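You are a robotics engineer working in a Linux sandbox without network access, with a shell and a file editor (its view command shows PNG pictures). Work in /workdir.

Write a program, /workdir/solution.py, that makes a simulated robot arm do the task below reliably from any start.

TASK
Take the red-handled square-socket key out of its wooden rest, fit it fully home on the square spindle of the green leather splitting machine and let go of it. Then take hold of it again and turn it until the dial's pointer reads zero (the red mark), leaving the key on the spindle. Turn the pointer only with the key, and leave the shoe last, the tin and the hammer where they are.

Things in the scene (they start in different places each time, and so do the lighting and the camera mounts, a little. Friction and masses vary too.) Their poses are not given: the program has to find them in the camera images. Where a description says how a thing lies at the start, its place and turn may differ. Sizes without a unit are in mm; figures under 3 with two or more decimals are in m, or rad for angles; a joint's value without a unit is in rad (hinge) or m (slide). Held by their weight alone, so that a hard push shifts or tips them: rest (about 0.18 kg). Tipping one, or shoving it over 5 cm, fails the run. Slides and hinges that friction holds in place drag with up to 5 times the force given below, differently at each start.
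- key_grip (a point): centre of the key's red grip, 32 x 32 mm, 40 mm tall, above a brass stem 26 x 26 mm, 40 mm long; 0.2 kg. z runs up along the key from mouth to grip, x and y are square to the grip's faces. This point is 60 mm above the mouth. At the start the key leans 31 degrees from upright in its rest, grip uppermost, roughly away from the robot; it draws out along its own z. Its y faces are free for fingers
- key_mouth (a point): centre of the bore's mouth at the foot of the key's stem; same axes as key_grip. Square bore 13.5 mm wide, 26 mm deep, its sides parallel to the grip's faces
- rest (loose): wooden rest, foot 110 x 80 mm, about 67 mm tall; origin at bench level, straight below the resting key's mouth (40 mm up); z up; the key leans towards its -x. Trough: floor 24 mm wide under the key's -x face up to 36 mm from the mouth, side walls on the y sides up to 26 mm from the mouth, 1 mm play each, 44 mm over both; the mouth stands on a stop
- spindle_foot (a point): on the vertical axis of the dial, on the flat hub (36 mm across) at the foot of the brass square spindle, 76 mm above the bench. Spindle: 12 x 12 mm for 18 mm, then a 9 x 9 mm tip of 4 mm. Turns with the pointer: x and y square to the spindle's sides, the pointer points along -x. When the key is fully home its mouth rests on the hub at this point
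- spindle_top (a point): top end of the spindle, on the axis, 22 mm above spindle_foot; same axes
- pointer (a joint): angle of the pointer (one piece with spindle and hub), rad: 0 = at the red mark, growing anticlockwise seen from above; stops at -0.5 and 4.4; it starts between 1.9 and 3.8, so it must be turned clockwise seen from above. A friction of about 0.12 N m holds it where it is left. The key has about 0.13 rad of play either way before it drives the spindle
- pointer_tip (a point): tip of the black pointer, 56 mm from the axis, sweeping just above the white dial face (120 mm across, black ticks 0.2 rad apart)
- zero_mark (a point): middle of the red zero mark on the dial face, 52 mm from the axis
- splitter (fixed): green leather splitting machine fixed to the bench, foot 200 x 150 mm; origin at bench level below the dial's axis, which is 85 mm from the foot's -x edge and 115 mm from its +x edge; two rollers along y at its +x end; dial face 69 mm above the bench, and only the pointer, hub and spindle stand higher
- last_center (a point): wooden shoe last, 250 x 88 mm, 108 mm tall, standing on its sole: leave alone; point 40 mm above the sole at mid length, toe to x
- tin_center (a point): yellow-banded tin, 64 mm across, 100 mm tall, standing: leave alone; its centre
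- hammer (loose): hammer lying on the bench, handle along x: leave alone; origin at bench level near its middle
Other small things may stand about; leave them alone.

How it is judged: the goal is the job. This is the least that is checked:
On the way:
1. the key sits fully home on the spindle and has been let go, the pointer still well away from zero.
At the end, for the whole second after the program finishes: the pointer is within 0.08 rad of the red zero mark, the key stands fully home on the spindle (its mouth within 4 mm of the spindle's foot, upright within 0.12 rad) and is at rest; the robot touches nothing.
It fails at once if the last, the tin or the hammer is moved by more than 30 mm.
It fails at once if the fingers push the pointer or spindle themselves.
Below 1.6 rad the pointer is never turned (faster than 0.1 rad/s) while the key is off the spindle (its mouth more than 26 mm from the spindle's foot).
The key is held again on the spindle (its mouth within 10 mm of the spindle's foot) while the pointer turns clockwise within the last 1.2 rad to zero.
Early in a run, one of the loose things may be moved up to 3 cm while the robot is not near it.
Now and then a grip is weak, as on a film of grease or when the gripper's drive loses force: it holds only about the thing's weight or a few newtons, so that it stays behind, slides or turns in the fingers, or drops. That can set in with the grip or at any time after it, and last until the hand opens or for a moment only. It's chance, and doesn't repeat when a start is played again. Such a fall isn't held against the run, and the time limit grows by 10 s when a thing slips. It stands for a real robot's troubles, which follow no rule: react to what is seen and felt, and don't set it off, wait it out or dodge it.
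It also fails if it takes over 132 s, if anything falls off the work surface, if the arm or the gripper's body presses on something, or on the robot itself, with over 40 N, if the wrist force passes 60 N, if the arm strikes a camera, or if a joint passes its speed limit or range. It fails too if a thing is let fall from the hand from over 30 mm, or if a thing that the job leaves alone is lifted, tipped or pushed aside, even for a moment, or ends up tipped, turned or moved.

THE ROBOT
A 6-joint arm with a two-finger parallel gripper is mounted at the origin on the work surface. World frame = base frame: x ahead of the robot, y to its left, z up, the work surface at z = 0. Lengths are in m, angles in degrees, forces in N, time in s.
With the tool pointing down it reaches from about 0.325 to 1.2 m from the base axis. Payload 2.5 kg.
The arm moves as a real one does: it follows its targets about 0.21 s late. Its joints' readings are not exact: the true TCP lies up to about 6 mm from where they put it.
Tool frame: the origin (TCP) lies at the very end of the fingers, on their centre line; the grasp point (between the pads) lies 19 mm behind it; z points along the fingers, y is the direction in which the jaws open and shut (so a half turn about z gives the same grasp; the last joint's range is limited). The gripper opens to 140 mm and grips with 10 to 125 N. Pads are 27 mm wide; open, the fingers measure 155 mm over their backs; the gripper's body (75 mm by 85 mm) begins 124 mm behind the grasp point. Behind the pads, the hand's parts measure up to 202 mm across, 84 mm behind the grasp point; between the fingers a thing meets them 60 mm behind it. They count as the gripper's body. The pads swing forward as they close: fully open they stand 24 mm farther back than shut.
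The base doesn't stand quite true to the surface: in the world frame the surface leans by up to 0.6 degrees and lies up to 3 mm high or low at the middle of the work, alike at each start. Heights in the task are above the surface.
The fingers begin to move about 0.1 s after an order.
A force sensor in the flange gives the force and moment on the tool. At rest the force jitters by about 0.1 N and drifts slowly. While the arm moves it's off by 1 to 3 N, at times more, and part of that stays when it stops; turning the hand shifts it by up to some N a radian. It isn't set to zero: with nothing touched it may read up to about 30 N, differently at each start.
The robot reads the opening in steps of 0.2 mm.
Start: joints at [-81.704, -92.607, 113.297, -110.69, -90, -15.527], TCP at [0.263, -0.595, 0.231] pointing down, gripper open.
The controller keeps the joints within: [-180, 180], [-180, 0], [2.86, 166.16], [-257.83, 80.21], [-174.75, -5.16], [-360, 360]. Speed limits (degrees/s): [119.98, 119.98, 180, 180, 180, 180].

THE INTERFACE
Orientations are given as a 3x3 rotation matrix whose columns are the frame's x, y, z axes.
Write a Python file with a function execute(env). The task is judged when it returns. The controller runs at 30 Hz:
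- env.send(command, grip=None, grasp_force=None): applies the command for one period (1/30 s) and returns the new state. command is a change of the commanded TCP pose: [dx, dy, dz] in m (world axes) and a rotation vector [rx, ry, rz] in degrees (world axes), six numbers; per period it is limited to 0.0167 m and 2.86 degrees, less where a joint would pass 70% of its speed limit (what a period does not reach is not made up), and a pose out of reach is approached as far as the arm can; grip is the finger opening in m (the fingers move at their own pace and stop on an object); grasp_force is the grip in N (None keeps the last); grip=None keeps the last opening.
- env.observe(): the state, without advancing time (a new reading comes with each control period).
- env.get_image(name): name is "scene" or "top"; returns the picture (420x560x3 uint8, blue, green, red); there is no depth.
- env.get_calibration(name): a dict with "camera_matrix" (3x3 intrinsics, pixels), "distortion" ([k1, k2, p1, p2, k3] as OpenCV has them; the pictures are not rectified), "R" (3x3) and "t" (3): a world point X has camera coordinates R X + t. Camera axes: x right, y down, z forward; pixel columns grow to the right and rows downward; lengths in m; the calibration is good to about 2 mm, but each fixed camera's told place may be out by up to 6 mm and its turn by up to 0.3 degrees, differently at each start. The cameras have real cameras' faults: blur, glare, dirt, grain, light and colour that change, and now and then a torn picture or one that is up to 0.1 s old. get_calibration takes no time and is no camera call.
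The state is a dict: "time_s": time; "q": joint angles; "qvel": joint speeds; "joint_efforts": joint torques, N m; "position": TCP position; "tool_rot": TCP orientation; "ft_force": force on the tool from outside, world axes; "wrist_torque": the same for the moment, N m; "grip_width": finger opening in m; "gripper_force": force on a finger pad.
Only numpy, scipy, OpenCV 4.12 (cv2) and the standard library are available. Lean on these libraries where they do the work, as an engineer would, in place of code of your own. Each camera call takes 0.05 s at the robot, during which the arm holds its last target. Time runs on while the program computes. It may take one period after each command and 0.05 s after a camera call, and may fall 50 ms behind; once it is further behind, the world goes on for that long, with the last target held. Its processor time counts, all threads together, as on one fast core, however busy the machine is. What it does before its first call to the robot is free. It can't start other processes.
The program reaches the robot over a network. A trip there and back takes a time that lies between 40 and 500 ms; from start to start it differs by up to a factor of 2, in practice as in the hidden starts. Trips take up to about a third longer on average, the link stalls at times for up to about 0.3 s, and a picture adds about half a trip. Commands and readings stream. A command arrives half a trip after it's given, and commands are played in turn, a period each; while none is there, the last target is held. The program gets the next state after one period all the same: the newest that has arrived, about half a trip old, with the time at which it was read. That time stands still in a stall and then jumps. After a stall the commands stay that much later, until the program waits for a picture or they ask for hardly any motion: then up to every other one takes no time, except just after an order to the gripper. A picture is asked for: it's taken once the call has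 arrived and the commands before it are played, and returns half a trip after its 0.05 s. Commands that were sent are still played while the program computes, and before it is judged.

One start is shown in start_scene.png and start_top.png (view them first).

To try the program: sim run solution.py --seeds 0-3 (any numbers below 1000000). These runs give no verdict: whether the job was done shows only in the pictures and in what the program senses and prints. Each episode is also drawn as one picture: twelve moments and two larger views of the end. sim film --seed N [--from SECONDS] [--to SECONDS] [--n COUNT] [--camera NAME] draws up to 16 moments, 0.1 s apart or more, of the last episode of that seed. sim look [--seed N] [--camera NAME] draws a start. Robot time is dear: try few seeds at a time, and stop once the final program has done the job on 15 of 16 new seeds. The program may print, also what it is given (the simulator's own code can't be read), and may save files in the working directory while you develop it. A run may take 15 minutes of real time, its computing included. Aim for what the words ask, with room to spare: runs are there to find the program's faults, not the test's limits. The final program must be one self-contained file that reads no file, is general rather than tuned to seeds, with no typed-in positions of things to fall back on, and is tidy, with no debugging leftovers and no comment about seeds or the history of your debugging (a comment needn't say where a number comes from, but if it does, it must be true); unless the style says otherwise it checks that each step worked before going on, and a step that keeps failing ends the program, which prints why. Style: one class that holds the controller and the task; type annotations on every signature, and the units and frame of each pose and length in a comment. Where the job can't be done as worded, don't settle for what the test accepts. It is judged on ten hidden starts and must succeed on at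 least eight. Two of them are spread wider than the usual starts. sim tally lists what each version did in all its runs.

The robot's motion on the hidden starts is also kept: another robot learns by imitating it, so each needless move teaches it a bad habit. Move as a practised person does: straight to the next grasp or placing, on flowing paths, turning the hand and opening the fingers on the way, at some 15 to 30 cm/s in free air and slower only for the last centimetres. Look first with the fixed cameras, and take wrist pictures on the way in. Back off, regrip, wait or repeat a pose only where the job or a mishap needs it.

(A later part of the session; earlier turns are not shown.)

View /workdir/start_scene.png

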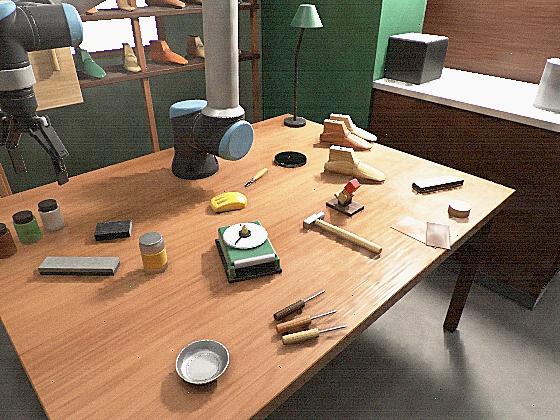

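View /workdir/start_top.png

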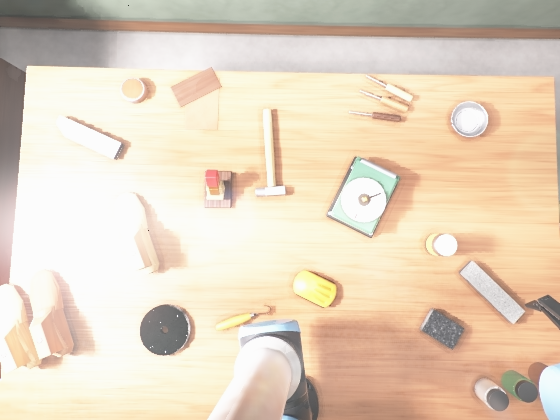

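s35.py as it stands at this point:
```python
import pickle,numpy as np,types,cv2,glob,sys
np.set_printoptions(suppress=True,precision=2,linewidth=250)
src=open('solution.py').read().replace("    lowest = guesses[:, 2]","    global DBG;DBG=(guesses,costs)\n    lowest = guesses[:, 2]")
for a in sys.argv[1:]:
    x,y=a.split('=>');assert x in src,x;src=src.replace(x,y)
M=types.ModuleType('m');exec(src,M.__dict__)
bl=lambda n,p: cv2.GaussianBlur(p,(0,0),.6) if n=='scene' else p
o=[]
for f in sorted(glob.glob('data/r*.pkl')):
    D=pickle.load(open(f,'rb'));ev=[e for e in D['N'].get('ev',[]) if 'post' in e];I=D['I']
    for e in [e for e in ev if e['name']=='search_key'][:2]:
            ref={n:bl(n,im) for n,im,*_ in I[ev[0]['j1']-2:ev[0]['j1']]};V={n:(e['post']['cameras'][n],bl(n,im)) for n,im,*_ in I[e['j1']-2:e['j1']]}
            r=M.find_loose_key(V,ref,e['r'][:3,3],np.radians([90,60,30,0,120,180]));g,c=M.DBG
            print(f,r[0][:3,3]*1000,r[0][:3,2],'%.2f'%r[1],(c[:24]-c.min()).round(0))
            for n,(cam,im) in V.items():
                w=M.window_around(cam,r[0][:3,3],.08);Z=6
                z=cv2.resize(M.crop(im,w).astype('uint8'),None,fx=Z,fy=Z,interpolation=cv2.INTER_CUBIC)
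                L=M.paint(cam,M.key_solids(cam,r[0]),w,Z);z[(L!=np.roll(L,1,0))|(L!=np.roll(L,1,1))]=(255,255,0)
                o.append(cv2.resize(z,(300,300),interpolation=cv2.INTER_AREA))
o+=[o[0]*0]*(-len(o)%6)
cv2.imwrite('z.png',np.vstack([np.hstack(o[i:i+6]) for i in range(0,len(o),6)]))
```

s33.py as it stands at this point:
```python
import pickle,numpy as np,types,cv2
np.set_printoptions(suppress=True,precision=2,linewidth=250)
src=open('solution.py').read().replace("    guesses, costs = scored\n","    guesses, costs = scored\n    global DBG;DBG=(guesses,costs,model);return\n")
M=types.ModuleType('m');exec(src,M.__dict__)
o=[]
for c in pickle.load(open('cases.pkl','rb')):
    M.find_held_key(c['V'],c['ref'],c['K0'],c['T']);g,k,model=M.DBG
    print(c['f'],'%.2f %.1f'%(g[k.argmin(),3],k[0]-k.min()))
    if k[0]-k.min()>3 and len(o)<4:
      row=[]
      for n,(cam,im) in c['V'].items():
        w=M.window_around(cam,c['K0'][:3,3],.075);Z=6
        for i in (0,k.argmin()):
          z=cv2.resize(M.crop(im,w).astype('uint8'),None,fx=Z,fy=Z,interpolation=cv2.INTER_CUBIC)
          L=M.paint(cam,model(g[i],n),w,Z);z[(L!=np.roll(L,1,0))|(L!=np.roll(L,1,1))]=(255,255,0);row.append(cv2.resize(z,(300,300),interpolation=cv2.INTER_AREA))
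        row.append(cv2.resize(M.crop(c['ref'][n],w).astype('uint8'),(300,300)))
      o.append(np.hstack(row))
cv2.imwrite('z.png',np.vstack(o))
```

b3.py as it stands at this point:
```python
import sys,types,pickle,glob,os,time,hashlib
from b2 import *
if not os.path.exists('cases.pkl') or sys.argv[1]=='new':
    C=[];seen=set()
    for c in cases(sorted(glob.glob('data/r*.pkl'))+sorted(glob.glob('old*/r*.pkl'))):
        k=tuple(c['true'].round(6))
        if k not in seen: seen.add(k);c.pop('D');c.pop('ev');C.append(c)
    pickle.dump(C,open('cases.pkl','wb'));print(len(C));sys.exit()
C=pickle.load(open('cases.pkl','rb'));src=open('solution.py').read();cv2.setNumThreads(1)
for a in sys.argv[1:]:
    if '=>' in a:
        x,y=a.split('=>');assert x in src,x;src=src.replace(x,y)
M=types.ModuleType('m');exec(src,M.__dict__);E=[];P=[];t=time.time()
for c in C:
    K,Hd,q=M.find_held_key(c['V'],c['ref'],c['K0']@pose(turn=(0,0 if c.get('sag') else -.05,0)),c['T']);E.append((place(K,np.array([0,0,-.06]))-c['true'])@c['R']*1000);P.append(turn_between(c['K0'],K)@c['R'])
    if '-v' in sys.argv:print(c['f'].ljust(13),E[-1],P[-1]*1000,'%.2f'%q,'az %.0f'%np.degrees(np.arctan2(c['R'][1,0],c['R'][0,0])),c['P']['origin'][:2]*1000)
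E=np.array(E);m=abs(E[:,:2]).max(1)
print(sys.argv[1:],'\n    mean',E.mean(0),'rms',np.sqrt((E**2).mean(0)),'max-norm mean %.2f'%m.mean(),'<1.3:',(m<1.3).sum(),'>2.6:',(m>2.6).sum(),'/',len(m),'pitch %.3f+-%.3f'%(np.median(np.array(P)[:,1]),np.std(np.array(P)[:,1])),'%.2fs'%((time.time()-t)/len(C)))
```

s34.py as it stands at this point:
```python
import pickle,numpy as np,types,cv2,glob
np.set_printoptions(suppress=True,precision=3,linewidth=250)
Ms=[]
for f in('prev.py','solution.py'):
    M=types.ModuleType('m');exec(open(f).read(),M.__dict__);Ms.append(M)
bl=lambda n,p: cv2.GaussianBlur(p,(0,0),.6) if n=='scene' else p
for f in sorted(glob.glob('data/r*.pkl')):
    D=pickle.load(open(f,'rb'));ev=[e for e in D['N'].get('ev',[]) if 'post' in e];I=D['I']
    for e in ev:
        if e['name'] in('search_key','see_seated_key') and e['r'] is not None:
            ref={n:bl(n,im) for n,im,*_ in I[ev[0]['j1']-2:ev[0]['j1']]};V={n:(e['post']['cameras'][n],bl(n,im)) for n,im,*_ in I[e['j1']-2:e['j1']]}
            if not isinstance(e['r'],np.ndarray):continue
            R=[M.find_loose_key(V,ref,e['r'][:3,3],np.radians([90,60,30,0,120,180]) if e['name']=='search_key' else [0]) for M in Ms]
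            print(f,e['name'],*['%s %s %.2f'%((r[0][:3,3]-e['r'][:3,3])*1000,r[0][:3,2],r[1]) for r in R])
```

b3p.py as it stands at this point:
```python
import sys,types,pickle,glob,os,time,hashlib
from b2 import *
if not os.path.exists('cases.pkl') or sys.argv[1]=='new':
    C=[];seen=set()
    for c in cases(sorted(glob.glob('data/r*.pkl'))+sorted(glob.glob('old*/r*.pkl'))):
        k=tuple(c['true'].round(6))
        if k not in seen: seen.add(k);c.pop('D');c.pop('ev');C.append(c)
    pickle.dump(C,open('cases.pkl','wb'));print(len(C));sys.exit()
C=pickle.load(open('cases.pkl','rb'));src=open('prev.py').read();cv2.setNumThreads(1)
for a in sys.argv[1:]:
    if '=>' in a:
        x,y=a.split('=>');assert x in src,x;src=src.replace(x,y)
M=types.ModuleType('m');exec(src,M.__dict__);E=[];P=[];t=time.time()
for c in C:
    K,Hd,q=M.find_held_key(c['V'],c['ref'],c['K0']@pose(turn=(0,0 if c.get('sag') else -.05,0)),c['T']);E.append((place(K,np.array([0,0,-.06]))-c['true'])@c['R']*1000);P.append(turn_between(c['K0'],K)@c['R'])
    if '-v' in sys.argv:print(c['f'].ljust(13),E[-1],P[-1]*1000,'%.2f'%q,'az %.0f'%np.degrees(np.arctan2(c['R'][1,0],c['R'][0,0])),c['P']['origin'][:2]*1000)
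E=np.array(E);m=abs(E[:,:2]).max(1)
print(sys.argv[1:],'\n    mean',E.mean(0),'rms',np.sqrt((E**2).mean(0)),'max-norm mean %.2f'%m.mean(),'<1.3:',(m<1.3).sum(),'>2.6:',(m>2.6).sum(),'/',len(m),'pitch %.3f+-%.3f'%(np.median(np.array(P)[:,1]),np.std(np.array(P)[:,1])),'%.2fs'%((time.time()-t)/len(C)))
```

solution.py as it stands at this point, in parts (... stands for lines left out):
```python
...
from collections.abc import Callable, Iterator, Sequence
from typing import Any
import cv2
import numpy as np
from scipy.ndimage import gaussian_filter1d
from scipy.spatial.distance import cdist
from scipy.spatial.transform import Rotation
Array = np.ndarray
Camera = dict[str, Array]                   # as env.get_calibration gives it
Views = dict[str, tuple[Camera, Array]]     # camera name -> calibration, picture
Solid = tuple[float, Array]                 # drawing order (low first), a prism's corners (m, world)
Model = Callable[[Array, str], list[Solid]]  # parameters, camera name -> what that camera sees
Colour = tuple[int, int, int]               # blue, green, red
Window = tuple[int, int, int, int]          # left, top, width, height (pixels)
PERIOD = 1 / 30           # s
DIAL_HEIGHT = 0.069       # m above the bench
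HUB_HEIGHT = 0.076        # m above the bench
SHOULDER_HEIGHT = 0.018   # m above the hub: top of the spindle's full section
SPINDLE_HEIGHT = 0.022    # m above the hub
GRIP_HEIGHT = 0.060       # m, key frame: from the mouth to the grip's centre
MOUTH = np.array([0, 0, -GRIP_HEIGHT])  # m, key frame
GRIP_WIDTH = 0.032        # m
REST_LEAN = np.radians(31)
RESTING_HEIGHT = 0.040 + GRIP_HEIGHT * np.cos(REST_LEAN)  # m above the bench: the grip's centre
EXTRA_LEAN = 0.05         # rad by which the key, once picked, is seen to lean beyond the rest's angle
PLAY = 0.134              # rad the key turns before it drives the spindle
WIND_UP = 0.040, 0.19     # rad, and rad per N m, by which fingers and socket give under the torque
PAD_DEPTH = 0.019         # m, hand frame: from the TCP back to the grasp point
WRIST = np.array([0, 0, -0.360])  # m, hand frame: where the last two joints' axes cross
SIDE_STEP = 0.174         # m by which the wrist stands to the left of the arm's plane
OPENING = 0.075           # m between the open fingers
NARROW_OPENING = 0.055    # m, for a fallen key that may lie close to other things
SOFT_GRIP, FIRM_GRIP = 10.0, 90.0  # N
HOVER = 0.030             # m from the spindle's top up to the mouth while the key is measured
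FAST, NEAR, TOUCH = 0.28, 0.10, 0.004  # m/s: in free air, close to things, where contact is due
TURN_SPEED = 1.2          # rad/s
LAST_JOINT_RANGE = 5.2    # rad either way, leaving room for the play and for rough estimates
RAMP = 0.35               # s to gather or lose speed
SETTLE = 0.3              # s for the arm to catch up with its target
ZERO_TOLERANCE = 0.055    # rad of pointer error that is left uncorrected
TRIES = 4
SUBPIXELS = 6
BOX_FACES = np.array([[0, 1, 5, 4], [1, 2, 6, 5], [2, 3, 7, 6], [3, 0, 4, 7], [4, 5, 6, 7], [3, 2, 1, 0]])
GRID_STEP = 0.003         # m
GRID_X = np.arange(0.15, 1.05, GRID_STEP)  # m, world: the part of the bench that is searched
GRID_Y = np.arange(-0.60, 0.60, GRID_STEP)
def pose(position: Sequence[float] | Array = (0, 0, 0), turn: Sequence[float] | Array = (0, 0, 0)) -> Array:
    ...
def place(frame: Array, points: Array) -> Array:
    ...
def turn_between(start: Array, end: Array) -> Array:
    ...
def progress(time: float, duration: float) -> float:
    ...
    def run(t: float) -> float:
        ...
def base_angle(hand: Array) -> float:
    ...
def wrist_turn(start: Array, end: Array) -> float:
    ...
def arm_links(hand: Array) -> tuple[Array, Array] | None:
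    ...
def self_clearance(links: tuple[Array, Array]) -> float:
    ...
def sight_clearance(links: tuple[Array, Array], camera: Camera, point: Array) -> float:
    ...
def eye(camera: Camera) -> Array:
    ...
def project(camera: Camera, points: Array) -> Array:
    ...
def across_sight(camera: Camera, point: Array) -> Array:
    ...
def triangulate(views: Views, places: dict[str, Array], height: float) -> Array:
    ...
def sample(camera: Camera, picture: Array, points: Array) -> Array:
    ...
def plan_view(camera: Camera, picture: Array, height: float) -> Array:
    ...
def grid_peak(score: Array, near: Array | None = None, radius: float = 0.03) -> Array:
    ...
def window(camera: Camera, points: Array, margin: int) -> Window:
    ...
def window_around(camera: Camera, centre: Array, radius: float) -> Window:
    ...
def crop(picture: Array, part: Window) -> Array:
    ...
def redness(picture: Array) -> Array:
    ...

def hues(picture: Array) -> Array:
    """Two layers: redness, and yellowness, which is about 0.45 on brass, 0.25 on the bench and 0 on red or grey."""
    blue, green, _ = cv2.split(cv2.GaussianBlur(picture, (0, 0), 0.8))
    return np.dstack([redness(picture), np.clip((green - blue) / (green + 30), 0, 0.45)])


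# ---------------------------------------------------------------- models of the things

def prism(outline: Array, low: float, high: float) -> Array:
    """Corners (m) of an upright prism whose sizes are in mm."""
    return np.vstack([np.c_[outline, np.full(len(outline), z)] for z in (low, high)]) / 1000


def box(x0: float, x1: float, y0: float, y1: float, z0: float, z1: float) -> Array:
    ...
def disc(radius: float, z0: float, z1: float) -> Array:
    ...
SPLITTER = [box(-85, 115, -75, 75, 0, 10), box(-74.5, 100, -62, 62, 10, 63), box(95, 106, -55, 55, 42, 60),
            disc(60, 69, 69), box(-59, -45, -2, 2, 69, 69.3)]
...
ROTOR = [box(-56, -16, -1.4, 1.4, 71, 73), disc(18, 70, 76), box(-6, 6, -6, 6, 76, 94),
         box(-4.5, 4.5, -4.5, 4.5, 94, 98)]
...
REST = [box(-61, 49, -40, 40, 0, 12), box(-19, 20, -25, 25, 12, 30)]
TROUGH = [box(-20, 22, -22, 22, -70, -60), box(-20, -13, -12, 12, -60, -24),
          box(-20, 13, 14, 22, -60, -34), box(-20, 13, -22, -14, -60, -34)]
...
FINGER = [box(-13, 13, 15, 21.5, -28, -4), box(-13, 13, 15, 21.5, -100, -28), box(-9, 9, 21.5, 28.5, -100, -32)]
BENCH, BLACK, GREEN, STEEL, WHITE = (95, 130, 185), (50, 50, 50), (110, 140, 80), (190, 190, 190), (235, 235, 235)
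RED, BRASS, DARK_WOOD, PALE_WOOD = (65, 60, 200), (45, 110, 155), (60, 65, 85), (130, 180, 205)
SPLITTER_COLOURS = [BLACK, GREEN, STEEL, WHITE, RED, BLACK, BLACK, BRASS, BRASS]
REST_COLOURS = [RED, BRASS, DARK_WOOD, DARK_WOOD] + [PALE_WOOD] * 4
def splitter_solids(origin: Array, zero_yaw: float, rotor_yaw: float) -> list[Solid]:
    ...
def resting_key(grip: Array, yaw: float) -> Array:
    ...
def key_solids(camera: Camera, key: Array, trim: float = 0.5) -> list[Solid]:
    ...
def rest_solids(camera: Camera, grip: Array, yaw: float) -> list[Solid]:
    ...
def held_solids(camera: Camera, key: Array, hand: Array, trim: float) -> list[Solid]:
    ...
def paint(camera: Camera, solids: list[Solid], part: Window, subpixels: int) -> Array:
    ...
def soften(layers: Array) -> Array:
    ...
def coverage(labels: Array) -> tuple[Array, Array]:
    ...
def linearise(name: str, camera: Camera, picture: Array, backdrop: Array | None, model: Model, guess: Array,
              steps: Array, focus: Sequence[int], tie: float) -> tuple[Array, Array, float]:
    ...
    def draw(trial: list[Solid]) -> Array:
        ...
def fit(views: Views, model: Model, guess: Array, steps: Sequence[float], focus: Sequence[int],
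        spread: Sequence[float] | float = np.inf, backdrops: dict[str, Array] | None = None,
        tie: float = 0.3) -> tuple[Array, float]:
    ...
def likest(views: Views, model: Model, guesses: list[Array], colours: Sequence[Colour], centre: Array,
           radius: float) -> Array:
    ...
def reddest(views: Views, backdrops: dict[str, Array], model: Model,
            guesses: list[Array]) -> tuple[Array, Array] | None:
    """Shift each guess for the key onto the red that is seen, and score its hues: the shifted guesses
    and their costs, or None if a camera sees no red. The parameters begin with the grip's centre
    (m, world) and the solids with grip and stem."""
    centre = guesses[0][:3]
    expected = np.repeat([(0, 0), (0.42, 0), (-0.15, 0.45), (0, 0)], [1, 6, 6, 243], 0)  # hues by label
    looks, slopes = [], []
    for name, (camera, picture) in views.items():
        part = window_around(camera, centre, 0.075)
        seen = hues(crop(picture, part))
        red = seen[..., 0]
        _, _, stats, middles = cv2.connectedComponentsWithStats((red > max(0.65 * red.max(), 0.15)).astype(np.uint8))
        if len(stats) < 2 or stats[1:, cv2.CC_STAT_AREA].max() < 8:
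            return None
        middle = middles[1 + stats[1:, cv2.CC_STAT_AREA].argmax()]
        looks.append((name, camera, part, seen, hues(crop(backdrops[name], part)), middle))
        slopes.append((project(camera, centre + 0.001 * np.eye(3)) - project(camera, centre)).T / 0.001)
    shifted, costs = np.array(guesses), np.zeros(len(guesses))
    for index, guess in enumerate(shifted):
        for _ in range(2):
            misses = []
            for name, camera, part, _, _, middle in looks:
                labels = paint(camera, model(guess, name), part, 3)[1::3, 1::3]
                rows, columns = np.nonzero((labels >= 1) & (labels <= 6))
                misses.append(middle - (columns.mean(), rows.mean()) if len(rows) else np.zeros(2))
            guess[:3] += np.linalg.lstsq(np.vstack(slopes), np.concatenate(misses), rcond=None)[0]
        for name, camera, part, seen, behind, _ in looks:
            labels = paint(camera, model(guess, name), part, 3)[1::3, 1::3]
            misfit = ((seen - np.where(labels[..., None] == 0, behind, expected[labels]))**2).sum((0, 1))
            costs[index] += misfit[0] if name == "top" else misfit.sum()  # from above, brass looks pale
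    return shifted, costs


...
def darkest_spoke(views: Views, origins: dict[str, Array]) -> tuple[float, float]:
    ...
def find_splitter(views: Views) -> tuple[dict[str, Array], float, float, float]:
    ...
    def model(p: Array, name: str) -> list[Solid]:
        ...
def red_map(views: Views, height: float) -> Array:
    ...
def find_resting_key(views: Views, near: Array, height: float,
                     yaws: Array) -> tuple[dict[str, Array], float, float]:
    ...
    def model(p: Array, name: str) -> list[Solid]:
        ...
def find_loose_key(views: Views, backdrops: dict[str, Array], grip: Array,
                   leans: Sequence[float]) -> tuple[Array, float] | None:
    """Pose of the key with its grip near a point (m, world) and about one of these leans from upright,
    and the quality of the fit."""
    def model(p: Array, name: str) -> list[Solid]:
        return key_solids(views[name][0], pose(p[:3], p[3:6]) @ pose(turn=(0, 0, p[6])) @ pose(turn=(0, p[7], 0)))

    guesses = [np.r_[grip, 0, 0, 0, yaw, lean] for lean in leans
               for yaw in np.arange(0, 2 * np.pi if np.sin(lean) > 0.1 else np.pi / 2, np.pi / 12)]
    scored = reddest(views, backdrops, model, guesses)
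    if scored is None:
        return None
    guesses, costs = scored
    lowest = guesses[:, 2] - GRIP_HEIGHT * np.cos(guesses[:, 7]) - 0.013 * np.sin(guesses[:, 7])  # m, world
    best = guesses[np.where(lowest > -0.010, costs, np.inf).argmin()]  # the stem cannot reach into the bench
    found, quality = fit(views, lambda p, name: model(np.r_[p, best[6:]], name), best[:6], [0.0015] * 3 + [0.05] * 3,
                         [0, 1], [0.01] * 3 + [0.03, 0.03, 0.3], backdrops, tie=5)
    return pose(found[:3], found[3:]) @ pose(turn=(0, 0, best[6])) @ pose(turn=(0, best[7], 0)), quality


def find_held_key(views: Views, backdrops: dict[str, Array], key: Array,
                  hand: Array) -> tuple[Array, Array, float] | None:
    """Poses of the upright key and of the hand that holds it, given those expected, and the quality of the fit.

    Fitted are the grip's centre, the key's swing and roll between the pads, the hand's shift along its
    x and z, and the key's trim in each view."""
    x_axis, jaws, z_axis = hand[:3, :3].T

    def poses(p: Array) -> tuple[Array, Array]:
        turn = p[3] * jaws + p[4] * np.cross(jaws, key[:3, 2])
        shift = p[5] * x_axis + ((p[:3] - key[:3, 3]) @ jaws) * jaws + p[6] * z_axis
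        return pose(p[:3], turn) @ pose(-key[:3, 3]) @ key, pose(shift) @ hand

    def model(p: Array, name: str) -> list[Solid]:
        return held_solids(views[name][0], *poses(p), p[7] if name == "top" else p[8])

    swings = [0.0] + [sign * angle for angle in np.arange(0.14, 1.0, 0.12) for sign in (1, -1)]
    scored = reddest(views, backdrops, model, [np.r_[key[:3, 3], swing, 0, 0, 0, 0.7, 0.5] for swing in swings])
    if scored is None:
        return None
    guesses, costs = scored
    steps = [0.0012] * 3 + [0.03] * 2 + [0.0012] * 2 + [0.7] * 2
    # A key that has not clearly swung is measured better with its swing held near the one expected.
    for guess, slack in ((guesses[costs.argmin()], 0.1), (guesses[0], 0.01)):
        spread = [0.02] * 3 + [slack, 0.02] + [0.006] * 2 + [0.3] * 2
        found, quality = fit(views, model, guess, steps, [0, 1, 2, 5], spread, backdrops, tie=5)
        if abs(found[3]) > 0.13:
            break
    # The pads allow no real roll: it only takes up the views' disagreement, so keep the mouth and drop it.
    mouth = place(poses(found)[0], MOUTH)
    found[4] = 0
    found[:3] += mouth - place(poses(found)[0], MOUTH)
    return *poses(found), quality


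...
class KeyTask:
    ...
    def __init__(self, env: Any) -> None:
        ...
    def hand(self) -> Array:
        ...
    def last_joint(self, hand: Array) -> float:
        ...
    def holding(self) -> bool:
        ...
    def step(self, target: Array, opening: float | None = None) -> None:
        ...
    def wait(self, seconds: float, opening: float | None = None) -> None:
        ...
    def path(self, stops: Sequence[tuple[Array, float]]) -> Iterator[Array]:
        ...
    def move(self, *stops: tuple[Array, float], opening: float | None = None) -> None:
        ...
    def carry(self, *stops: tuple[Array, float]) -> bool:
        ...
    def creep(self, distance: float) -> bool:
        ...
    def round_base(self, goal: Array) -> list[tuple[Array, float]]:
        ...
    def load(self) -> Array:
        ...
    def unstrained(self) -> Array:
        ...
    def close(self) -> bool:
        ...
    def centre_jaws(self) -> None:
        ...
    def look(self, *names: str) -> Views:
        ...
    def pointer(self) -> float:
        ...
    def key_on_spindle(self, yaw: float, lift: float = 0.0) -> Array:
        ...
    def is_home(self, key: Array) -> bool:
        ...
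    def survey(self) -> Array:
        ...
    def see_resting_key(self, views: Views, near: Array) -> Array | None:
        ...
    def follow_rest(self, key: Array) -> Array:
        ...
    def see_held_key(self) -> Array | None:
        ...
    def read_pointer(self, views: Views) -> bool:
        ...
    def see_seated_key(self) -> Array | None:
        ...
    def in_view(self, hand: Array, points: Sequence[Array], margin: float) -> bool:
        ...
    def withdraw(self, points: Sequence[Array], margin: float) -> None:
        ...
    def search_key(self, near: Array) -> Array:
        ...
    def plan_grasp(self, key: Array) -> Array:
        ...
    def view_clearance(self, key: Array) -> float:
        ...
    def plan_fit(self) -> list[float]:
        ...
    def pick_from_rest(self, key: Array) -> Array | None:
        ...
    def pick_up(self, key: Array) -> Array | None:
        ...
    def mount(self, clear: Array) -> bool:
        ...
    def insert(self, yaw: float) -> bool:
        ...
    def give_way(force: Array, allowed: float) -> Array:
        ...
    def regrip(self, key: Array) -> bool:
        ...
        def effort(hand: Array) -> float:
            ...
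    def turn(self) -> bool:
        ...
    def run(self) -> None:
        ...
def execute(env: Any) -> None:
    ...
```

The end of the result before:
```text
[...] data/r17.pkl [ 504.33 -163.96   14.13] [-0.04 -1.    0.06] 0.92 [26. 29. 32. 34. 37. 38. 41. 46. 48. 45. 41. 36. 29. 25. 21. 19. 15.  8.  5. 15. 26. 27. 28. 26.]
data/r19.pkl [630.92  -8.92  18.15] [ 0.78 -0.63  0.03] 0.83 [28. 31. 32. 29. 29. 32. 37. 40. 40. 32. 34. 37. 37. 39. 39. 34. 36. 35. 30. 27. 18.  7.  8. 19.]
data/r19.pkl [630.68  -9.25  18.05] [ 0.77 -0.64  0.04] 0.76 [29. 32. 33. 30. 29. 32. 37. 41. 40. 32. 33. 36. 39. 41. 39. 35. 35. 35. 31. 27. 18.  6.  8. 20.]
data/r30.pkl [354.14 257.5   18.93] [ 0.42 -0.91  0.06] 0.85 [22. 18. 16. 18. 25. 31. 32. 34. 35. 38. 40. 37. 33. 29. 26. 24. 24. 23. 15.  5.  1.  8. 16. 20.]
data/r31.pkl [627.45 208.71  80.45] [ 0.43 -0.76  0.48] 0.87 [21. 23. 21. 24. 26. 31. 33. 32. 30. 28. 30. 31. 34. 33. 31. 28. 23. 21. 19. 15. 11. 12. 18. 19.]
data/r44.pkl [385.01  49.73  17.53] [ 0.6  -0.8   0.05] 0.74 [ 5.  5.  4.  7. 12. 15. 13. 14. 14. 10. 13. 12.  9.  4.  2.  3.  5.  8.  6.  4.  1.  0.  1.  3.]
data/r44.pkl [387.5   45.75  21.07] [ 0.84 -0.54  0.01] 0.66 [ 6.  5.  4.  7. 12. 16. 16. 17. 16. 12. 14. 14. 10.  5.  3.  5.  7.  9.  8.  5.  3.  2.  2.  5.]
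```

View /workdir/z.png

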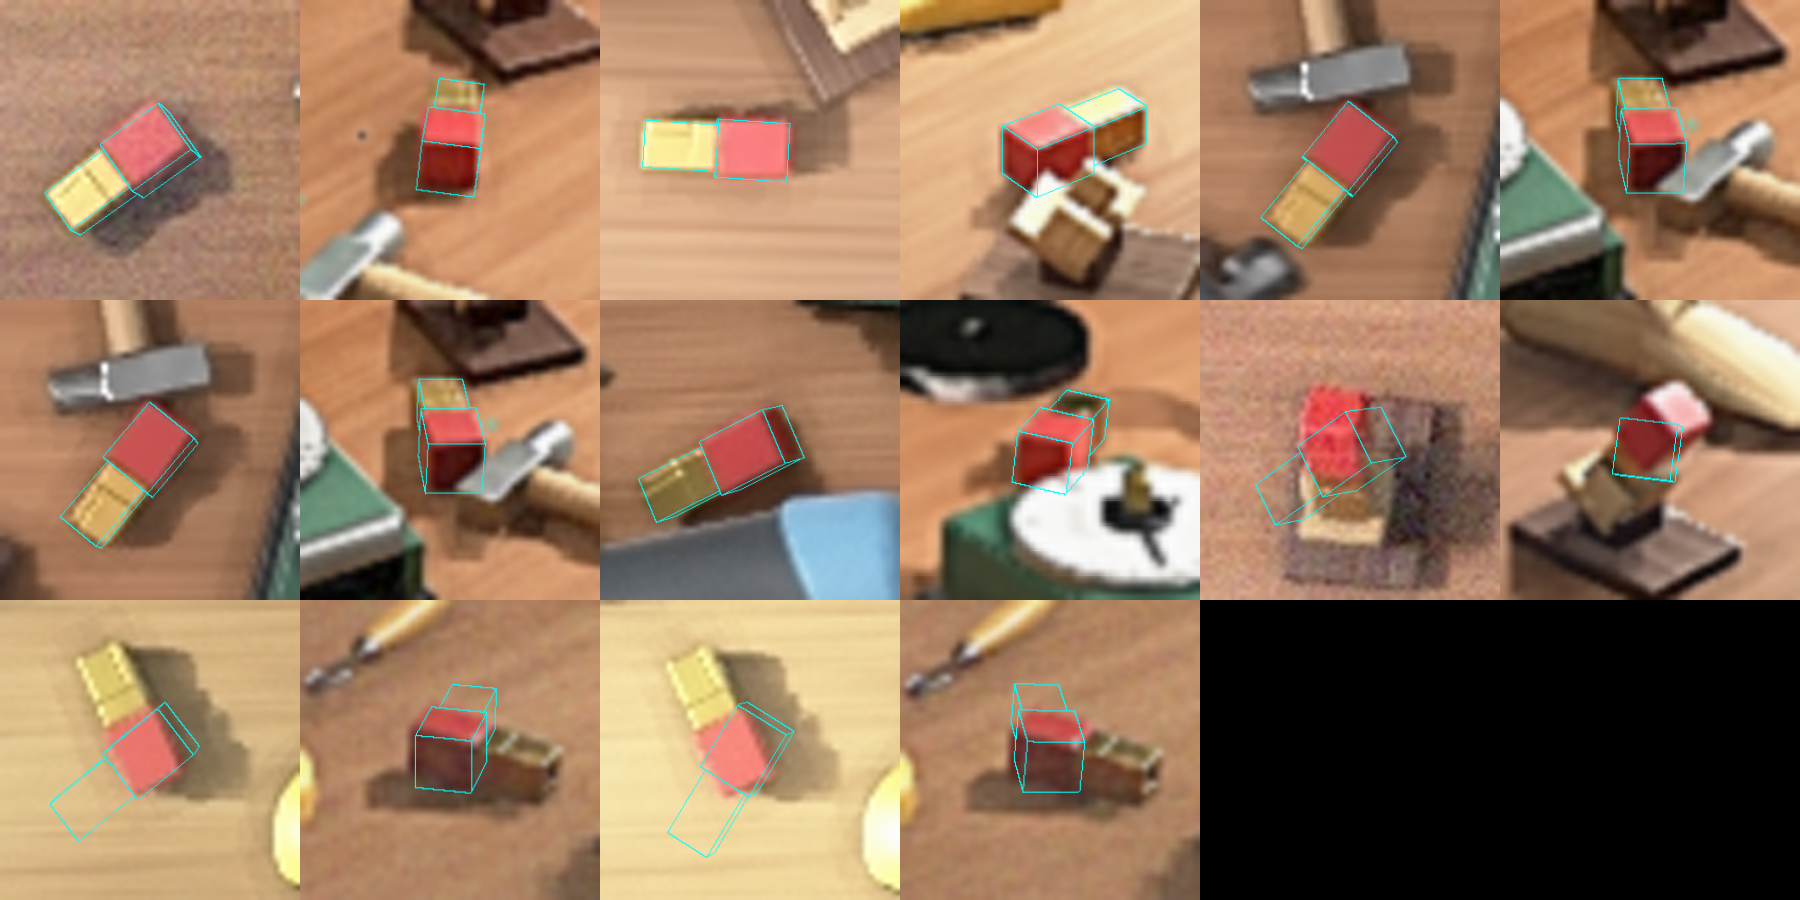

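```bash
cd /workdir && python3 - <<'E'
s=open('solution.py').read()
s=s.replace('''        looks.append((name, camera, part, seen, hues(crop(backdrops[name], part)), middle))
''','''        behind = hues(crop(backdrops[name], part))
        behind += np.median(seen - behind, (0, 1))  # the light's colour may have changed
        looks.append((name, camera, part, seen, behind, middle))
''')
old=s[s.index("    best = guesses[np.where(lowest"):s.index("def find_held_key")]
s=s.replace(old,'''    costs[lowest < -0.010] = np.inf  # the stem cannot reach into the bench
    axes = Rotation.from_euler("ZY", guesses[:, 6:]).apply((0, 0, 1))
    results = []
    while len(results) < 4 and np.isfinite(costs.min()):
        best = guesses[costs.argmin()]
        costs[axes @ axes[costs.argmin()] > np.cos(0.7)] = np.inf
        found, quality = fit(views, lambda p, name: model(np.r_[p, best[6:]], name), best[:6],
                             [0.0015] * 3 + [0.05] * 3, [0, 1], [0.01] * 3 + [0.03, 0.03, 0.3], backdrops, tie=5)
        key = pose(found[:3], found[3:]) @ pose(turn=(0, 0, best[6])) @ pose(turn=(0, best[7], 0))
        results.append((key, quality))
    return max(results, key=lambda result: result[1], default=None)


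''')
open('solution.py','w').write(s)
E
python3 s35.py "        results.append((key, quality))=>        results.append((key, quality));print('   ',key[:3,2],quality)"
```

```text
    [ 0.57 -0.82  0.03] 0.8230198625730184
    [ 0.6  -0.67 -0.43] 0.7134870956182611
    [-0.94 -0.33  0.01] 0.7170225614024871
    [0.98 0.22 0.01] 0.6514655753287697
data/r13.pkl [655.99 109.54  16.09] [ 0.57 -0.82  0.03] 0.82 [inf inf inf inf inf  7. 11. 12.  9.  7.  6.  5. inf inf inf inf inf  0. inf inf inf inf inf inf]
    [-0.04 -1.    0.06] 0.9157633911675961
    [-0.66 -0.75  0.01] 0.5880936916702006
    [0.99 0.14 0.03] 0.7238075660663901
    [ 0.28 -0.96 -0.05] 0.6761255863784135
data/r17.pkl [ 504.33 -163.96   14.13] [-0.04 -1.    0.06] 0.92 [inf inf inf  4.  7.  8. 11. 16. 18. 15. 11.  6.  0. inf inf inf inf inf inf inf inf inf inf inf]
    [ 0.78 -0.63  0.03] 0.8310761442189838
    [ 0.87 -0.05 -0.49] 0.6784862949129644
    [ 0.97 -0.23  0.01] 0.4704239752937218
    [ 0.38 -0.92  0.06] 0.4970470067620455
data/r19.pkl [630.92  -8.92  18.15] [ 0.78 -0.63  0.03] 0.83 [inf inf inf inf inf inf  5.  8.  8.  0.  2.  5.  5.  7.  6.  2. inf inf inf inf inf inf inf inf]
    [ 0.77 -0.64  0.04] 0.756234498570661
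    [ 0.88 -0.05 -0.48] 0.6750362692666612
    [-0.25  0.97 -0.01] 0.5142101548419258
    [ 0.31 -0.95  0.05] 0.4691588421467908
data/r19.pkl [630.68  -9.25  18.05] [ 0.77 -0.64  0.04] 0.76 [inf  1. inf inf inf inf inf  9.  8.  0.  1.  4.  7.  9.  7.  3. inf inf inf inf inf inf inf inf]
    [ 0.42 -0.91  0.06] 0.8482337449362748
    [0.37 0.93 0.01] 0.7758492144851263
    [0.98 0.19 0.01] 0.743344403562043
    [-0.12 -0.88 -0.46] 0.6422788348405704
data/r30.pkl [354.14 257.5   18.93] [ 0.42 -0.91  0.06] 0.85 [inf inf inf inf inf  7.  8. 10. 12. 14. 16. 13. 10.  5.  2.  0.  0. inf inf inf inf inf inf inf]
    [ 0.43 -0.76  0.48] 0.8656172402864
    [0.49 0.04 0.87] 0.9127524740943397
    [-0.31 -0.52  0.79] 0.8032207544327595
    [ 0.62 -0.79  0.04] 0.8174007521352344
data/r31.pkl [634.25 213.53  92.63] [0.49 0.04 0.87] 0.91 [inf  4.  2.  5.  7. 11. 14. 13. 11.  8. 10. 12. 15. 14. 12.  9.  4.  1.  0. inf inf inf inf inf]
    [-0.9  -0.44  0.  ] 0.7456907282881673
    [ 0.6  -0.8   0.05] 0.7440404079595533
    [ 0.91  0.42 -0.  ] 0.7604507390064976
    [-0.42 -0.9   0.14] 0.780163041420689
data/r44.pkl [381.68  50.07   0.7 ] [-0.42 -0.9   0.14] 0.78 [inf inf inf inf inf  7.  5.  7.  6.  2.  5.  4. inf inf inf inf inf inf inf inf inf inf inf inf]
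    [ 0.84 -0.54  0.01] 0.6590176874692524
    [-0.91 -0.42 -0.  ] 0.7507542311825506
    [0.91 0.41 0.01] 0.7901872174416122
    [-0.06 -1.    0.05] 0.6914464385028368
data/r44.pkl [386.16  49.13  15.63] [0.91 0.41 0.01] 0.79 [inf inf inf inf inf  8.  8.  9.  8.  4.  7.  6. inf inf inf inf inf inf inf inf inf inf inf inf]
```

```bash
cd /workdir && python3 - <<'E'
s=open('solution.py').read()
old=s[s.index("    costs[lowest < -0.010]"):s.index("def find_held_key")]
s=s.replace(old,'''    best = guesses[np.where(lowest > -0.010, costs, np.inf).argmin()]  # the stem cannot reach into the bench
    found, quality = fit(views, lambda p, name: model(np.r_[p, best[6:]], name), best[:6], [0.0015] * 3 + [0.05] * 3,
                         [0, 1], [0.01] * 3 + [0.03, 0.03, 0.3], backdrops, tie=5)
    return pose(found[:3], found[3:]) @ pose(turn=(0, 0, best[6])) @ pose(turn=(0, best[7], 0)), quality


''')
old=s[s.index("def hues("):s.index("# ---------------------------------------------------------------- models of the things")]
s=s.replace(old,'''def hues(camera: Camera, picture: Array, part: Window) -> Array:
    """Redness and yellowness (about 0.45 on brass, 0.2 on the bench, 0 on red or grey) of a part of the
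    picture, its colours balanced on the bench."""
    bench = np.stack(np.meshgrid(GRID_X[::10], GRID_Y[::10], [0.0]), -1)[:, :, 0]
    balanced = crop(picture, part) * (BENCH / (np.median(sample(camera, picture, bench), (0, 1)) + 1))
    blue, green, _ = cv2.split(cv2.GaussianBlur(balanced, (0, 0), 0.8))
    return np.dstack([redness(balanced), np.clip((green - blue) / (green + 30), 0, 0.45)])


''')
s=s.replace("seen = hues(crop(picture, part))","seen = hues(camera, picture, part)")
s=s.replace('''        behind = hues(crop(backdrops[name], part))
        behind += np.median(seen - behind, (0, 1))  # the light's colour may have changed
        looks.append((name, camera, part, seen, behind, middle))
''','''        looks.append((name, camera, part, seen, hues(camera, backdrops[name], part), middle))
''')
open('solution.py','w').write(s)
E
python3 s35.py; python3 s35.py 'misfit[0] if name == "top" else misfit.sum()=>misfit.sum()'; python3 s33.py | grep -v ' 0.0$'; python3 s31.py | cut -c1-45
```

```text
data/r13.pkl [655.95 109.61  16.02] [ 0.57 -0.82  0.03] 0.82 [32. 34. 31. 33. 38. 42. 46. 46. 43. 40. 39. 38. 35. 32. 30. 30. 32. 32. 29. 14.  0.  2. 16. 27.]
data/r17.pkl [ 504.14 -163.91   14.06] [-0.04 -1.    0.06] 0.92 [24. 27. 30. 34. 36. 38. 41. 45. 46. 40. 40. 36. 32. 30. 28. 25. 19. 10.  3. 12. 20. 22. 22. 23.]
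data/r19.pkl [630.81  -8.85  18.05] [ 0.78 -0.63  0.03] 0.83 [29. 35. 34. 31. 32. 35. 41. 43. 42. 34. 37. 40. 42. 42. 41. 37. 37. 36. 32. 27. 19.  8.  8. 19.]
data/r19.pkl [630.62  -9.17  17.97] [ 0.77 -0.64  0.04] 0.76 [31. 34. 34. 33. 32. 34. 40. 44. 42. 34. 36. 39. 42. 43. 41. 36. 37. 36. 31. 28. 19.  6.  9. 21.]
data/r30.pkl [354.13 257.44  19.02] [ 0.42 -0.9   0.06] 0.85 [23. 19. 17. 19. 27. 35. 36. 38. 41. 40. 45. 42. 38. 34. 30. 28. 27. 25. 18.  6.  1.  9. 17. 22.]
data/r31.pkl [627.21 209.61  76.26] [ 0.41 -0.77  0.49] 0.87 [21. 23. 21. 23. 25. 29. 32. 32. 29. 27. 29. 31. 33. 32. 30. 28. 22. 20. 20. 15. 11. 12. 18. 20.]
data/r44.pkl [386.15  50.11  13.41] [-0.91 -0.42  0.04] 0.76 [11. 12. 12. 15. 18. 20. 19. 21. 20. 18. 19. 18. 15.  6.  4.  7. 10. 12. 11.  8.  6.  4.  5. 10.]
data/r44.pkl [384.26  47.5   18.81] [ 0.59 -0.8   0.05] 0.71 [12. 12. 12. 16. 21. 24. 25. 25. 23. 21. 22. 22. 18. 10.  8. 10. 12. 13. 13.  9.  7.  6.  7.  9.]
data/r13.pkl [655.95 109.61  16.02] [ 0.57 -0.82  0.03] 0.82 [47. 48. 44. 46. 50. 53. 57. 56. 51. 49. 48. 46. 44. 39. 37. 36. 40. 40. 37. 18.  0.  4. 25. 41.]
data/r17.pkl [ 504.14 -163.91   14.06] [-0.04 -1.    0.06] 0.92 [29. 32. 35. 39. 41. 43. 45. 51. 53. 47. 47. 41. 37. 35. 34. 30. 22. 10.  2. 13. 23. 27. 27. 28.]
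data/r19.pkl [630.83  -8.88  18.05] [ 0.78 -0.63  0.04] 0.84 [34. 41. 40. 36. 38. 41. 48. 50. 49. 42. 51. 56. 58. 56. 56. 51. 49. 44. 37. 32. 22.  7.  6. 21.]
data/r19.pkl [630.62  -9.17  17.97] [ 0.77 -0.64  0.04] 0.76 [36. 40. 40. 39. 38. 40. 47. 51. 48. 42. 49. 53. 56. 56. 55. 50. 48. 43. 36. 33. 22.  5.  7. 23.]
data/r30.pkl [354.13 257.44  19.02] [ 0.42 -0.9   0.06] 0.85 [45. 40. 38. 39. 44. 47. 44. 45. 48. 48. 53. 52. 48. 42. 38. 37. 36. 32. 23.  7.  1. 16. 32. 41.]
data/r31.pkl [627.21 209.61  76.26] [ 0.41 -0.77  0.49] 0.87 [19. 21. 22. 29. 33. 36. 38. 38. 33. 29. 30. 31. 34. 33. 31. 29. 22. 20. 21. 16. 12. 13. 18. 19.]
data/r44.pkl [386.15  50.11  13.41] [-0.91 -0.42  0.04] 0.76 [15. 17. 17. 20. 24. 27. 25. 26. 25. 23. 25. 24. 18.  5.  1.  7. 13. 17. 16. 12. 10.  8. 10. 14.]
data/r44.pkl [386.29  49.7   14.3 ] [-0.91 -0.41  0.04] 0.76 [15. 15. 16. 20. 25. 29. 30. 30. 27. 25. 26. 27. 20.  9.  5. 10. 14. 17. 17. 13. 10.  9. 10. 13.]
data/r0.pkl -0.26 6.4
data/r102.pkl -0.14 0.8
data/r104.pkl -0.14 0.5
data/r105.pkl -0.14 0.1
data/r106.pkl 0.14 1.5
data/r107.pkl -0.14 1.7
data/r11.pkl -0.26 5.5
data/r12.pkl -0.14 0.6
data/r15.pkl 0.14 1.8
data/r30.pkl -0.38 1.6
data/r31.pkl -0.14 0.8
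data/r6.pkl -0.14 0.5
0 true 0.50 got 0.54 q 0.95 side 0.96 1.94s [
1 true 0.50 got 0.52 q 0.95 side 0.96 1.06s [
2 true 0.30 got 0.31 q 0.95 side 0.96 1.29s [
3 true -0.40 got -0.38 q 0.72 side 0.96 0.82s
4 None
5 true 0.50 got 0.54 q 0.96 side 0.72 0.50s [
6 true 0.50 got 0.55 q 0.94 side 0.90 0.51s [
7 true 0.30 got 0.34 q 0.95 side 0.90 0.49s [
8 true -0.40 got -0.38 q 0.58 side 0.53 0.63s
9 true -0.40 got -0.38 q 0.97 side 0.82 0.43s
10 true 0.50 got 0.48 q 0.97 side 0.59 0.42s 
11 true 0.50 got 0.53 q 0.96 side 0.87 0.58s 
12 true 0.30 got 0.29 q 0.98 side 0.86 0.67s 
13 None
14 true -0.40 got -0.38 q 0.97 side 0.60 0.62
15 true 0.50 got 0.48 q 0.97 side 0.99 0.53s 
16 true 0.50 got 0.49 q 0.91 side 0.06 0.58s 
17 true 0.30 got 0.29 q 0.93 side 1.00 0.66s 
18 true -0.40 got -0.60 q 0.95 side 0.01 0.68
19 true -0.40 got -0.41 q 0.85 side 0.99 0.46
20 true -0.40 got -0.53 q 0.86 side 0.25 0.83
```

```bash
cd /workdir && python3 - <<'E'
s=open('solution.py').read()
old=s[s.index("            misfit = ((seen - np.where(labels[..., None]"):s.index("    return shifted, costs")]
s=s.replace(old,"            costs[index] += ((seen - np.where(labels[..., None] == 0, behind, expected[labels]))**2).sum()\n")
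open('solution.py','w').write(s)
E
python3 s31.py | cut -c1-45; python3 s30.py | grep -E '^0\.[0-9]+$'; python3 b3.py -v | awk '{print $1,$2,$3,$4,$5,$6,$7,$8,$9,$10,$11}'; python3 s34.py | grep seated | awk '{print $NF}' | sort | head -3
```

```text
0 true 0.50 got 0.54 q 0.95 side 0.96 1.03s [
1 true 0.50 got 0.52 q 0.95 side 0.96 1.02s [
2 true 0.30 got 0.32 q 0.95 side 0.96 1.24s [
3 true -0.40 got 0.00 q 0.85 side 0.96 2.04s 
4 None
5 true 0.50 got 0.54 q 0.96 side 0.72 0.49s [
6 true 0.50 got 0.55 q 0.94 side 0.90 0.53s [
7 true 0.30 got 0.34 q 0.95 side 0.90 0.36s [
8 true -0.40 got -0.37 q 0.58 side 0.53 0.51s
9 true -0.40 got -0.38 q 0.97 side 0.82 0.35s
10 true 0.50 got 0.48 q 0.97 side 0.59 0.35s 
11 true 0.50 got 0.53 q 0.96 side 0.87 0.47s 
12 true 0.30 got 0.29 q 0.98 side 0.86 0.72s 
13 None
14 true -0.40 got -0.38 q 0.97 side 0.60 0.52
15 true 0.50 got 0.49 q 0.97 side 0.99 0.50s 
16 true 0.50 got 0.49 q 0.91 side 0.06 0.47s 
17 true 0.30 got 0.29 q 0.92 side 1.00 0.77s 
18 true -0.40 got -0.59 q 0.95 side 0.01 0.84
19 true -0.40 got -0.41 q 0.85 side 0.99 0.38
20 true -0.40 got -0.52 q 0.87 side 0.25 0.62
0.9611338846565208
data/r0.pkl [-0.9 0.0 1.8] [ -0.0 -51.6 -0.0] 0.97 az 94
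data/r1.pkl [ 0.1 0.9 1.6] [ 0.0 -48.2 -0.0] 0.93 az
data/r100.pkl [ 0.8 0.4 1.5] [ -0.0 -26.3 0.0] 0.96 az
data/r101.pkl [ 2.4 -1.8 -1.4] [ -0.0 -42.7 0.0] 0.94 az
data/r102.pkl [ 0.3 -1.1 0.4] [ -0.0 -23.6 0.0] 0.96 az
data/r103.pkl [ 0.6 0.4 0.4] [ 0.0 -2.1 0.0] 0.96 az
data/r104.pkl [ 0.8 0.4 0.7] [ -0.0 -28.2 -0.0] 0.98 az
data/r105.pkl [ 4.1 1.3 1.8] [ 0.0 -47.3 -0.0] 0.93 az
data/r106.pkl [ 1.1 1.9 1.0] [ 0.0 -37.9 0.0] 0.96 az
data/r107.pkl [ 1.7 2.7 -0.3] [ -0.0 -31.3 -0.0] 0.90 az
data/r11.pkl [-1.1 1.0 1.2] [ 0.0 -57.4 -0.0] 0.93 az 124
data/r12.pkl [ 0.0 -1.1 -0.3] [ -0.0 -43.7 0.0] 0.95 az
data/r13.pkl [-0.7 1.3 -1.5] [ 0.0 -39.5 -0.0] 0.93 az 53
data/r15.pkl [ 3.7 0.3 0.9] [ 0.0 -33.3 0.0] 0.96 az
data/r17.pkl [ 4.9 -0.3 3.5] [ 0.0 -6.1 0.0] 0.97 az
data/r2.pkl [ 1.0 -0.1 -0.4] [ 0.0 -31.4 -0.0] 0.93 az
data/r22.pkl [-0.1 -0.1 4.5] [ 0.0 -67.2 0.0] 0.92 az -137
data/r3.pkl [ 0.9 0.1 -1.5] [ -0.0 -54.4 0.0] 0.94 az
data/r30.pkl [34.0 -5.3 11.2] [ 0.0 -507.2 -0.2] 0.89 az 145
data/r31.pkl [ 1.6 -0.8 -0.8] [ 0.0 -41.2 0.0] 0.92 az
data/r4.pkl [ 0.6 0.5 0.5] [ -0.0 -50.6 -0.0] 0.96 az
data/r5.pkl [-1.4 1.2 0.4] [ -0.0 -57.0 0.0] 0.85 az -172
data/r6.pkl [-0.2 0.2 1.3] [ -0.0 -47.3 0.0] 0.94 az -144
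data/r7.pkl [-0.3 0.1 -0.4] [ -0.0 -66.3 0.0] 0.96 az -143
data/r8.pkl [-0.3 -0.3 1.0] [ 0.0 -50.8 -0.0] 0.97 az 138
old/r12.pkl [-0.5 -0.8 -0.1] [ -0.0 -47.1 0.0] 0.95 az -173
old/r8.pkl [-0.6 0.3 0.9] [ 0.0 -52.3 -0.0] 0.97 az 138
['-v']          
mean [ 1.9 0.1 1.0] rms [ 6.8 1.4 2.6] max-norm
0.86
0.87
0.88
```

```bash
cd /workdir && python3 - <<'E'
import pickle,re
C=pickle.load(open('cases.pkl','rb'))
C=[c for c in C if 'r30' not in c['f']]
for c in C: c['sag']=bool(re.search(r'data/r(10\d|13|15|17|31)\.',c['f']))
pickle.dump(C,open('cases.pkl','wb'))
E
python3 b3p.py x=\>x; python3 b3.py -v | cut -c1-70; python3 b3.py '        if abs(found[3]) > 0.13:=>        guesses[0, :3] = found[:3]
        if abs(found[3]) > 0.13:' -v | cut -c1-130
```

```text
['x=>x'] 
    mean [ 0.2  0.2  0.5] rms [ 1.2  0.8  1.2] max-norm mean 1.03 <1.3: 20 >2.6: 3 / 26 pitch -0.039+-0.029 0.56s
data/r0.pkl   [-0.9  0.0  1.8] [ -0.0 -51.6  -0.0] 0.97 az 94 [ 447.6 
data/r1.pkl   [ 0.1  0.9  1.6] [  0.0 -48.2  -0.0] 0.93 az 143 [ 538.2
data/r100.pkl [-0.2  0.5  1.7] [ 0.0  1.1 -0.0] 0.96 az -141 [ 499.8  
data/r101.pkl [ 1.2 -1.2 -1.3] [ -0.0 -18.5   0.0] 0.94 az -167 [ 612.
data/r102.pkl [-0.5 -1.1  0.8] [ 0.0 11.3 -0.0] 0.96 az -141 [ 619.9  
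data/r103.pkl [-0.0  0.1  0.3] [-0.0 17.6 -0.0] 0.96 az -122 [ 491.5 -
data/r104.pkl [-0.4 -0.3  0.8] [-0.0 -4.6 -0.0] 0.98 az 92 [ 517.4  14
data/r105.pkl [ 1.3  1.6  1.1] [ 0.0 -3.8 -0.0] 0.92 az 147 [ 537.5  2
data/r106.pkl [ 0.1  0.6  0.6] [  0.0 -14.0   0.0] 0.96 az -119 [515.9
data/r107.pkl [ 0.0  1.7 -0.4] [ 0.0  1.7  0.0] 0.91 az 50 [ 561.2  28
data/r11.pkl  [-1.1  1.0  1.2] [  0.0 -57.4  -0.0] 0.93 az 124 [ 390.0
data/r12.pkl  [ 0.0 -1.1 -0.3] [ -0.0 -43.7   0.0] 0.95 az -173 [ 585.
data/r13.pkl  [-1.8  1.3 -1.7] [  0.0 -12.7  -0.0] 0.93 az 53 [ 513.2 
data/r15.pkl  [ 2.4 -0.2  0.6] [ 0.0 -8.0  0.0] 0.96 az -94 [ 440.6  1
data/r17.pkl  [ 2.8 -0.8  3.2] [-0.0 25.7 -0.0] 0.98 az -57 [ 561.7   
data/r2.pkl   [ 1.0 -0.1 -0.4] [  0.0 -31.4  -0.0] 0.93 az 155 [ 595.9
data/r22.pkl  [-0.1 -0.1  4.5] [  0.0 -67.2   0.0] 0.92 az -137 [ 575.
data/r3.pkl   [ 0.9  0.1 -1.5] [ -0.0 -54.4   0.0] 0.94 az 175 [537.4 
data/r31.pkl  [ 0.1 -0.1 -0.6] [ 0.0 -9.6  0.0] 0.92 az -154 [ 499.2 -
data/r4.pkl   [ 0.6  0.5  0.5] [ -0.0 -50.6  -0.0] 0.96 az 173 [ 545.8
data/r5.pkl   [-1.4  1.2  0.4] [ -0.0 -57.0   0.0] 0.85 az -172 [ 493.
data/r6.pkl   [-0.2  0.2  1.3] [ -0.0 -47.3   0.0] 0.94 az -144 [ 506.
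data/r7.pkl   [-0.3  0.1 -0.4] [ -0.0 -66.3   0.0] 0.96 az -143 [550.7
data/r8.pkl   [-0.3 -0.3  1.0] [  0.0 -50.8  -0.0] 0.97 az 138 [ 574.5
old/r12.pkl   [-0.5 -0.8 -0.1] [ -0.0 -47.1   0.0] 0.95 az -173 [ 585.
old/r8.pkl    [-0.6  0.3  0.9] [  0.0 -52.3  -0.0] 0.97 az 138 [ 574.5
['-v'] 
    mean [ 0.1  0.2  0.6] rms [ 1.0  0.8  1.5] max-norm mean 0.94 <1.3
data/r0.pkl   [-1.1 -0.0  2.0] [ -0.0 -51.8  -0.0] 0.97 az 94 [ 447.6  206.9]
data/r1.pkl   [-0.1  1.0  1.7] [  0.0 -45.9  -0.0] 0.93 az 143 [ 538.2 -114.2]
data/r100.pkl [-0.2  0.6  1.8] [ 0.0  1.8 -0.0] 0.96 az -141 [ 499.8  221.3]
data/r101.pkl [ 1.2 -1.1 -1.2] [ -0.0 -20.8   0.0] 0.94 az -167 [ 612.8 -194.5]
data/r102.pkl [-0.4 -1.4  0.5] [ 0.0 11.6 -0.0] 0.96 az -141 [ 619.9  141.1]
data/r103.pkl [-0.0  0.0  0.2] [-0.0 17.2 -0.0] 0.96 az -122 [ 491.5 -219.1]
data/r104.pkl [-0.4 -0.2  0.8] [-0.0 -4.9 -0.0] 0.98 az 92 [ 517.4  144.4]
data/r105.pkl [ 1.4  1.4  1.0] [ 0.0 -3.8 -0.0] 0.92 az 147 [ 537.5  254.4]
data/r106.pkl [ 0.3  0.3  0.4] [  0.0 -15.8   0.0] 0.96 az -119 [515.9 -99.6]
data/r107.pkl [ 0.0  1.9 -0.5] [ 0.0  1.7  0.0] 0.91 az 50 [ 561.2  285.0]
data/r11.pkl  [-0.9  1.0  1.1] [  0.0 -58.4  -0.0] 0.94 az 124 [ 390.0  265.4]
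data/r12.pkl  [ 0.1 -1.1 -0.3] [ -0.0 -43.2   0.0] 0.95 az -173 [ 585.1 -264.5]
data/r13.pkl  [-1.9  1.6 -1.7] [  0.0 -11.5  -0.0] 0.93 az 53 [ 513.2 -241.2]
data/r15.pkl  [ 2.4 -0.2  0.7] [ 0.0 -7.5  0.0] 0.96 az -94 [ 440.6  167.9]
data/r17.pkl  [ 2.7 -0.7  3.2] [-0.0 28.0 -0.0] 0.98 az -57 [ 561.7   84.6]
data/r2.pkl   [ 1.0 -0.2 -0.5] [  0.0 -31.7  -0.0] 0.93 az 155 [ 595.9  192.2]
data/r22.pkl  [ 0.1 -0.8  1.6] [  0.0 -62.8   0.0] 0.92 az -137 [ 575.9 -146.7]
data/r3.pkl   [ 0.9  0.1 -1.4] [ -0.0 -55.0   0.0] 0.94 az 175 [537.4 -81.2]
data/r31.pkl  [ 0.0 -0.0 -0.6] [ 0.0 -9.9  0.0] 0.92 az -154 [ 499.2 -324.9]
data/r4.pkl   [ 0.5  0.4  0.5] [ -0.0 -48.6  -0.0] 0.96 az 173 [ 545.8  108.7]
data/r5.pkl   [-1.5  1.2  0.6] [ -0.0 -56.5   0.0] 0.85 az -172 [ 493.9 -198.6]
data/r6.pkl   [-0.2  0.2  1.2] [ -0.0 -48.1   0.0] 0.94 az -144 [ 506.6  252.2]
data/r7.pkl   [-0.3  0.4 -0.3] [ -0.0 -65.1   0.0] 0.96 az -143 [550.7 -48.4]
data/r8.pkl   [-0.2 -0.3  1.0] [  0.0 -51.4  -0.0] 0.97 az 138 [ 574.5  171.6]
old/r12.pkl   [-0.6 -0.7 -0.1] [ -0.0 -46.0   0.0] 0.95 az -173 [ 585.1 -264.5]
old/r8.pkl    [-0.6  0.3  0.8] [  0.0 -51.0  -0.0] 0.97 az 138 [ 574.5  171.6]
['        if abs(found[3]) > 0.13:=>        guesses[0, :3] = found[:3]\n        if abs(found[3]) > 0.13:', '-v'] 
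    mean [ 0.1  0.1  0.5] rms [ 1.0  0.9  1.2] max-norm mean 0.98 <1.3: 19 >2.6: 1 / 26 pitch -0.037+-0.027 1.03s
```

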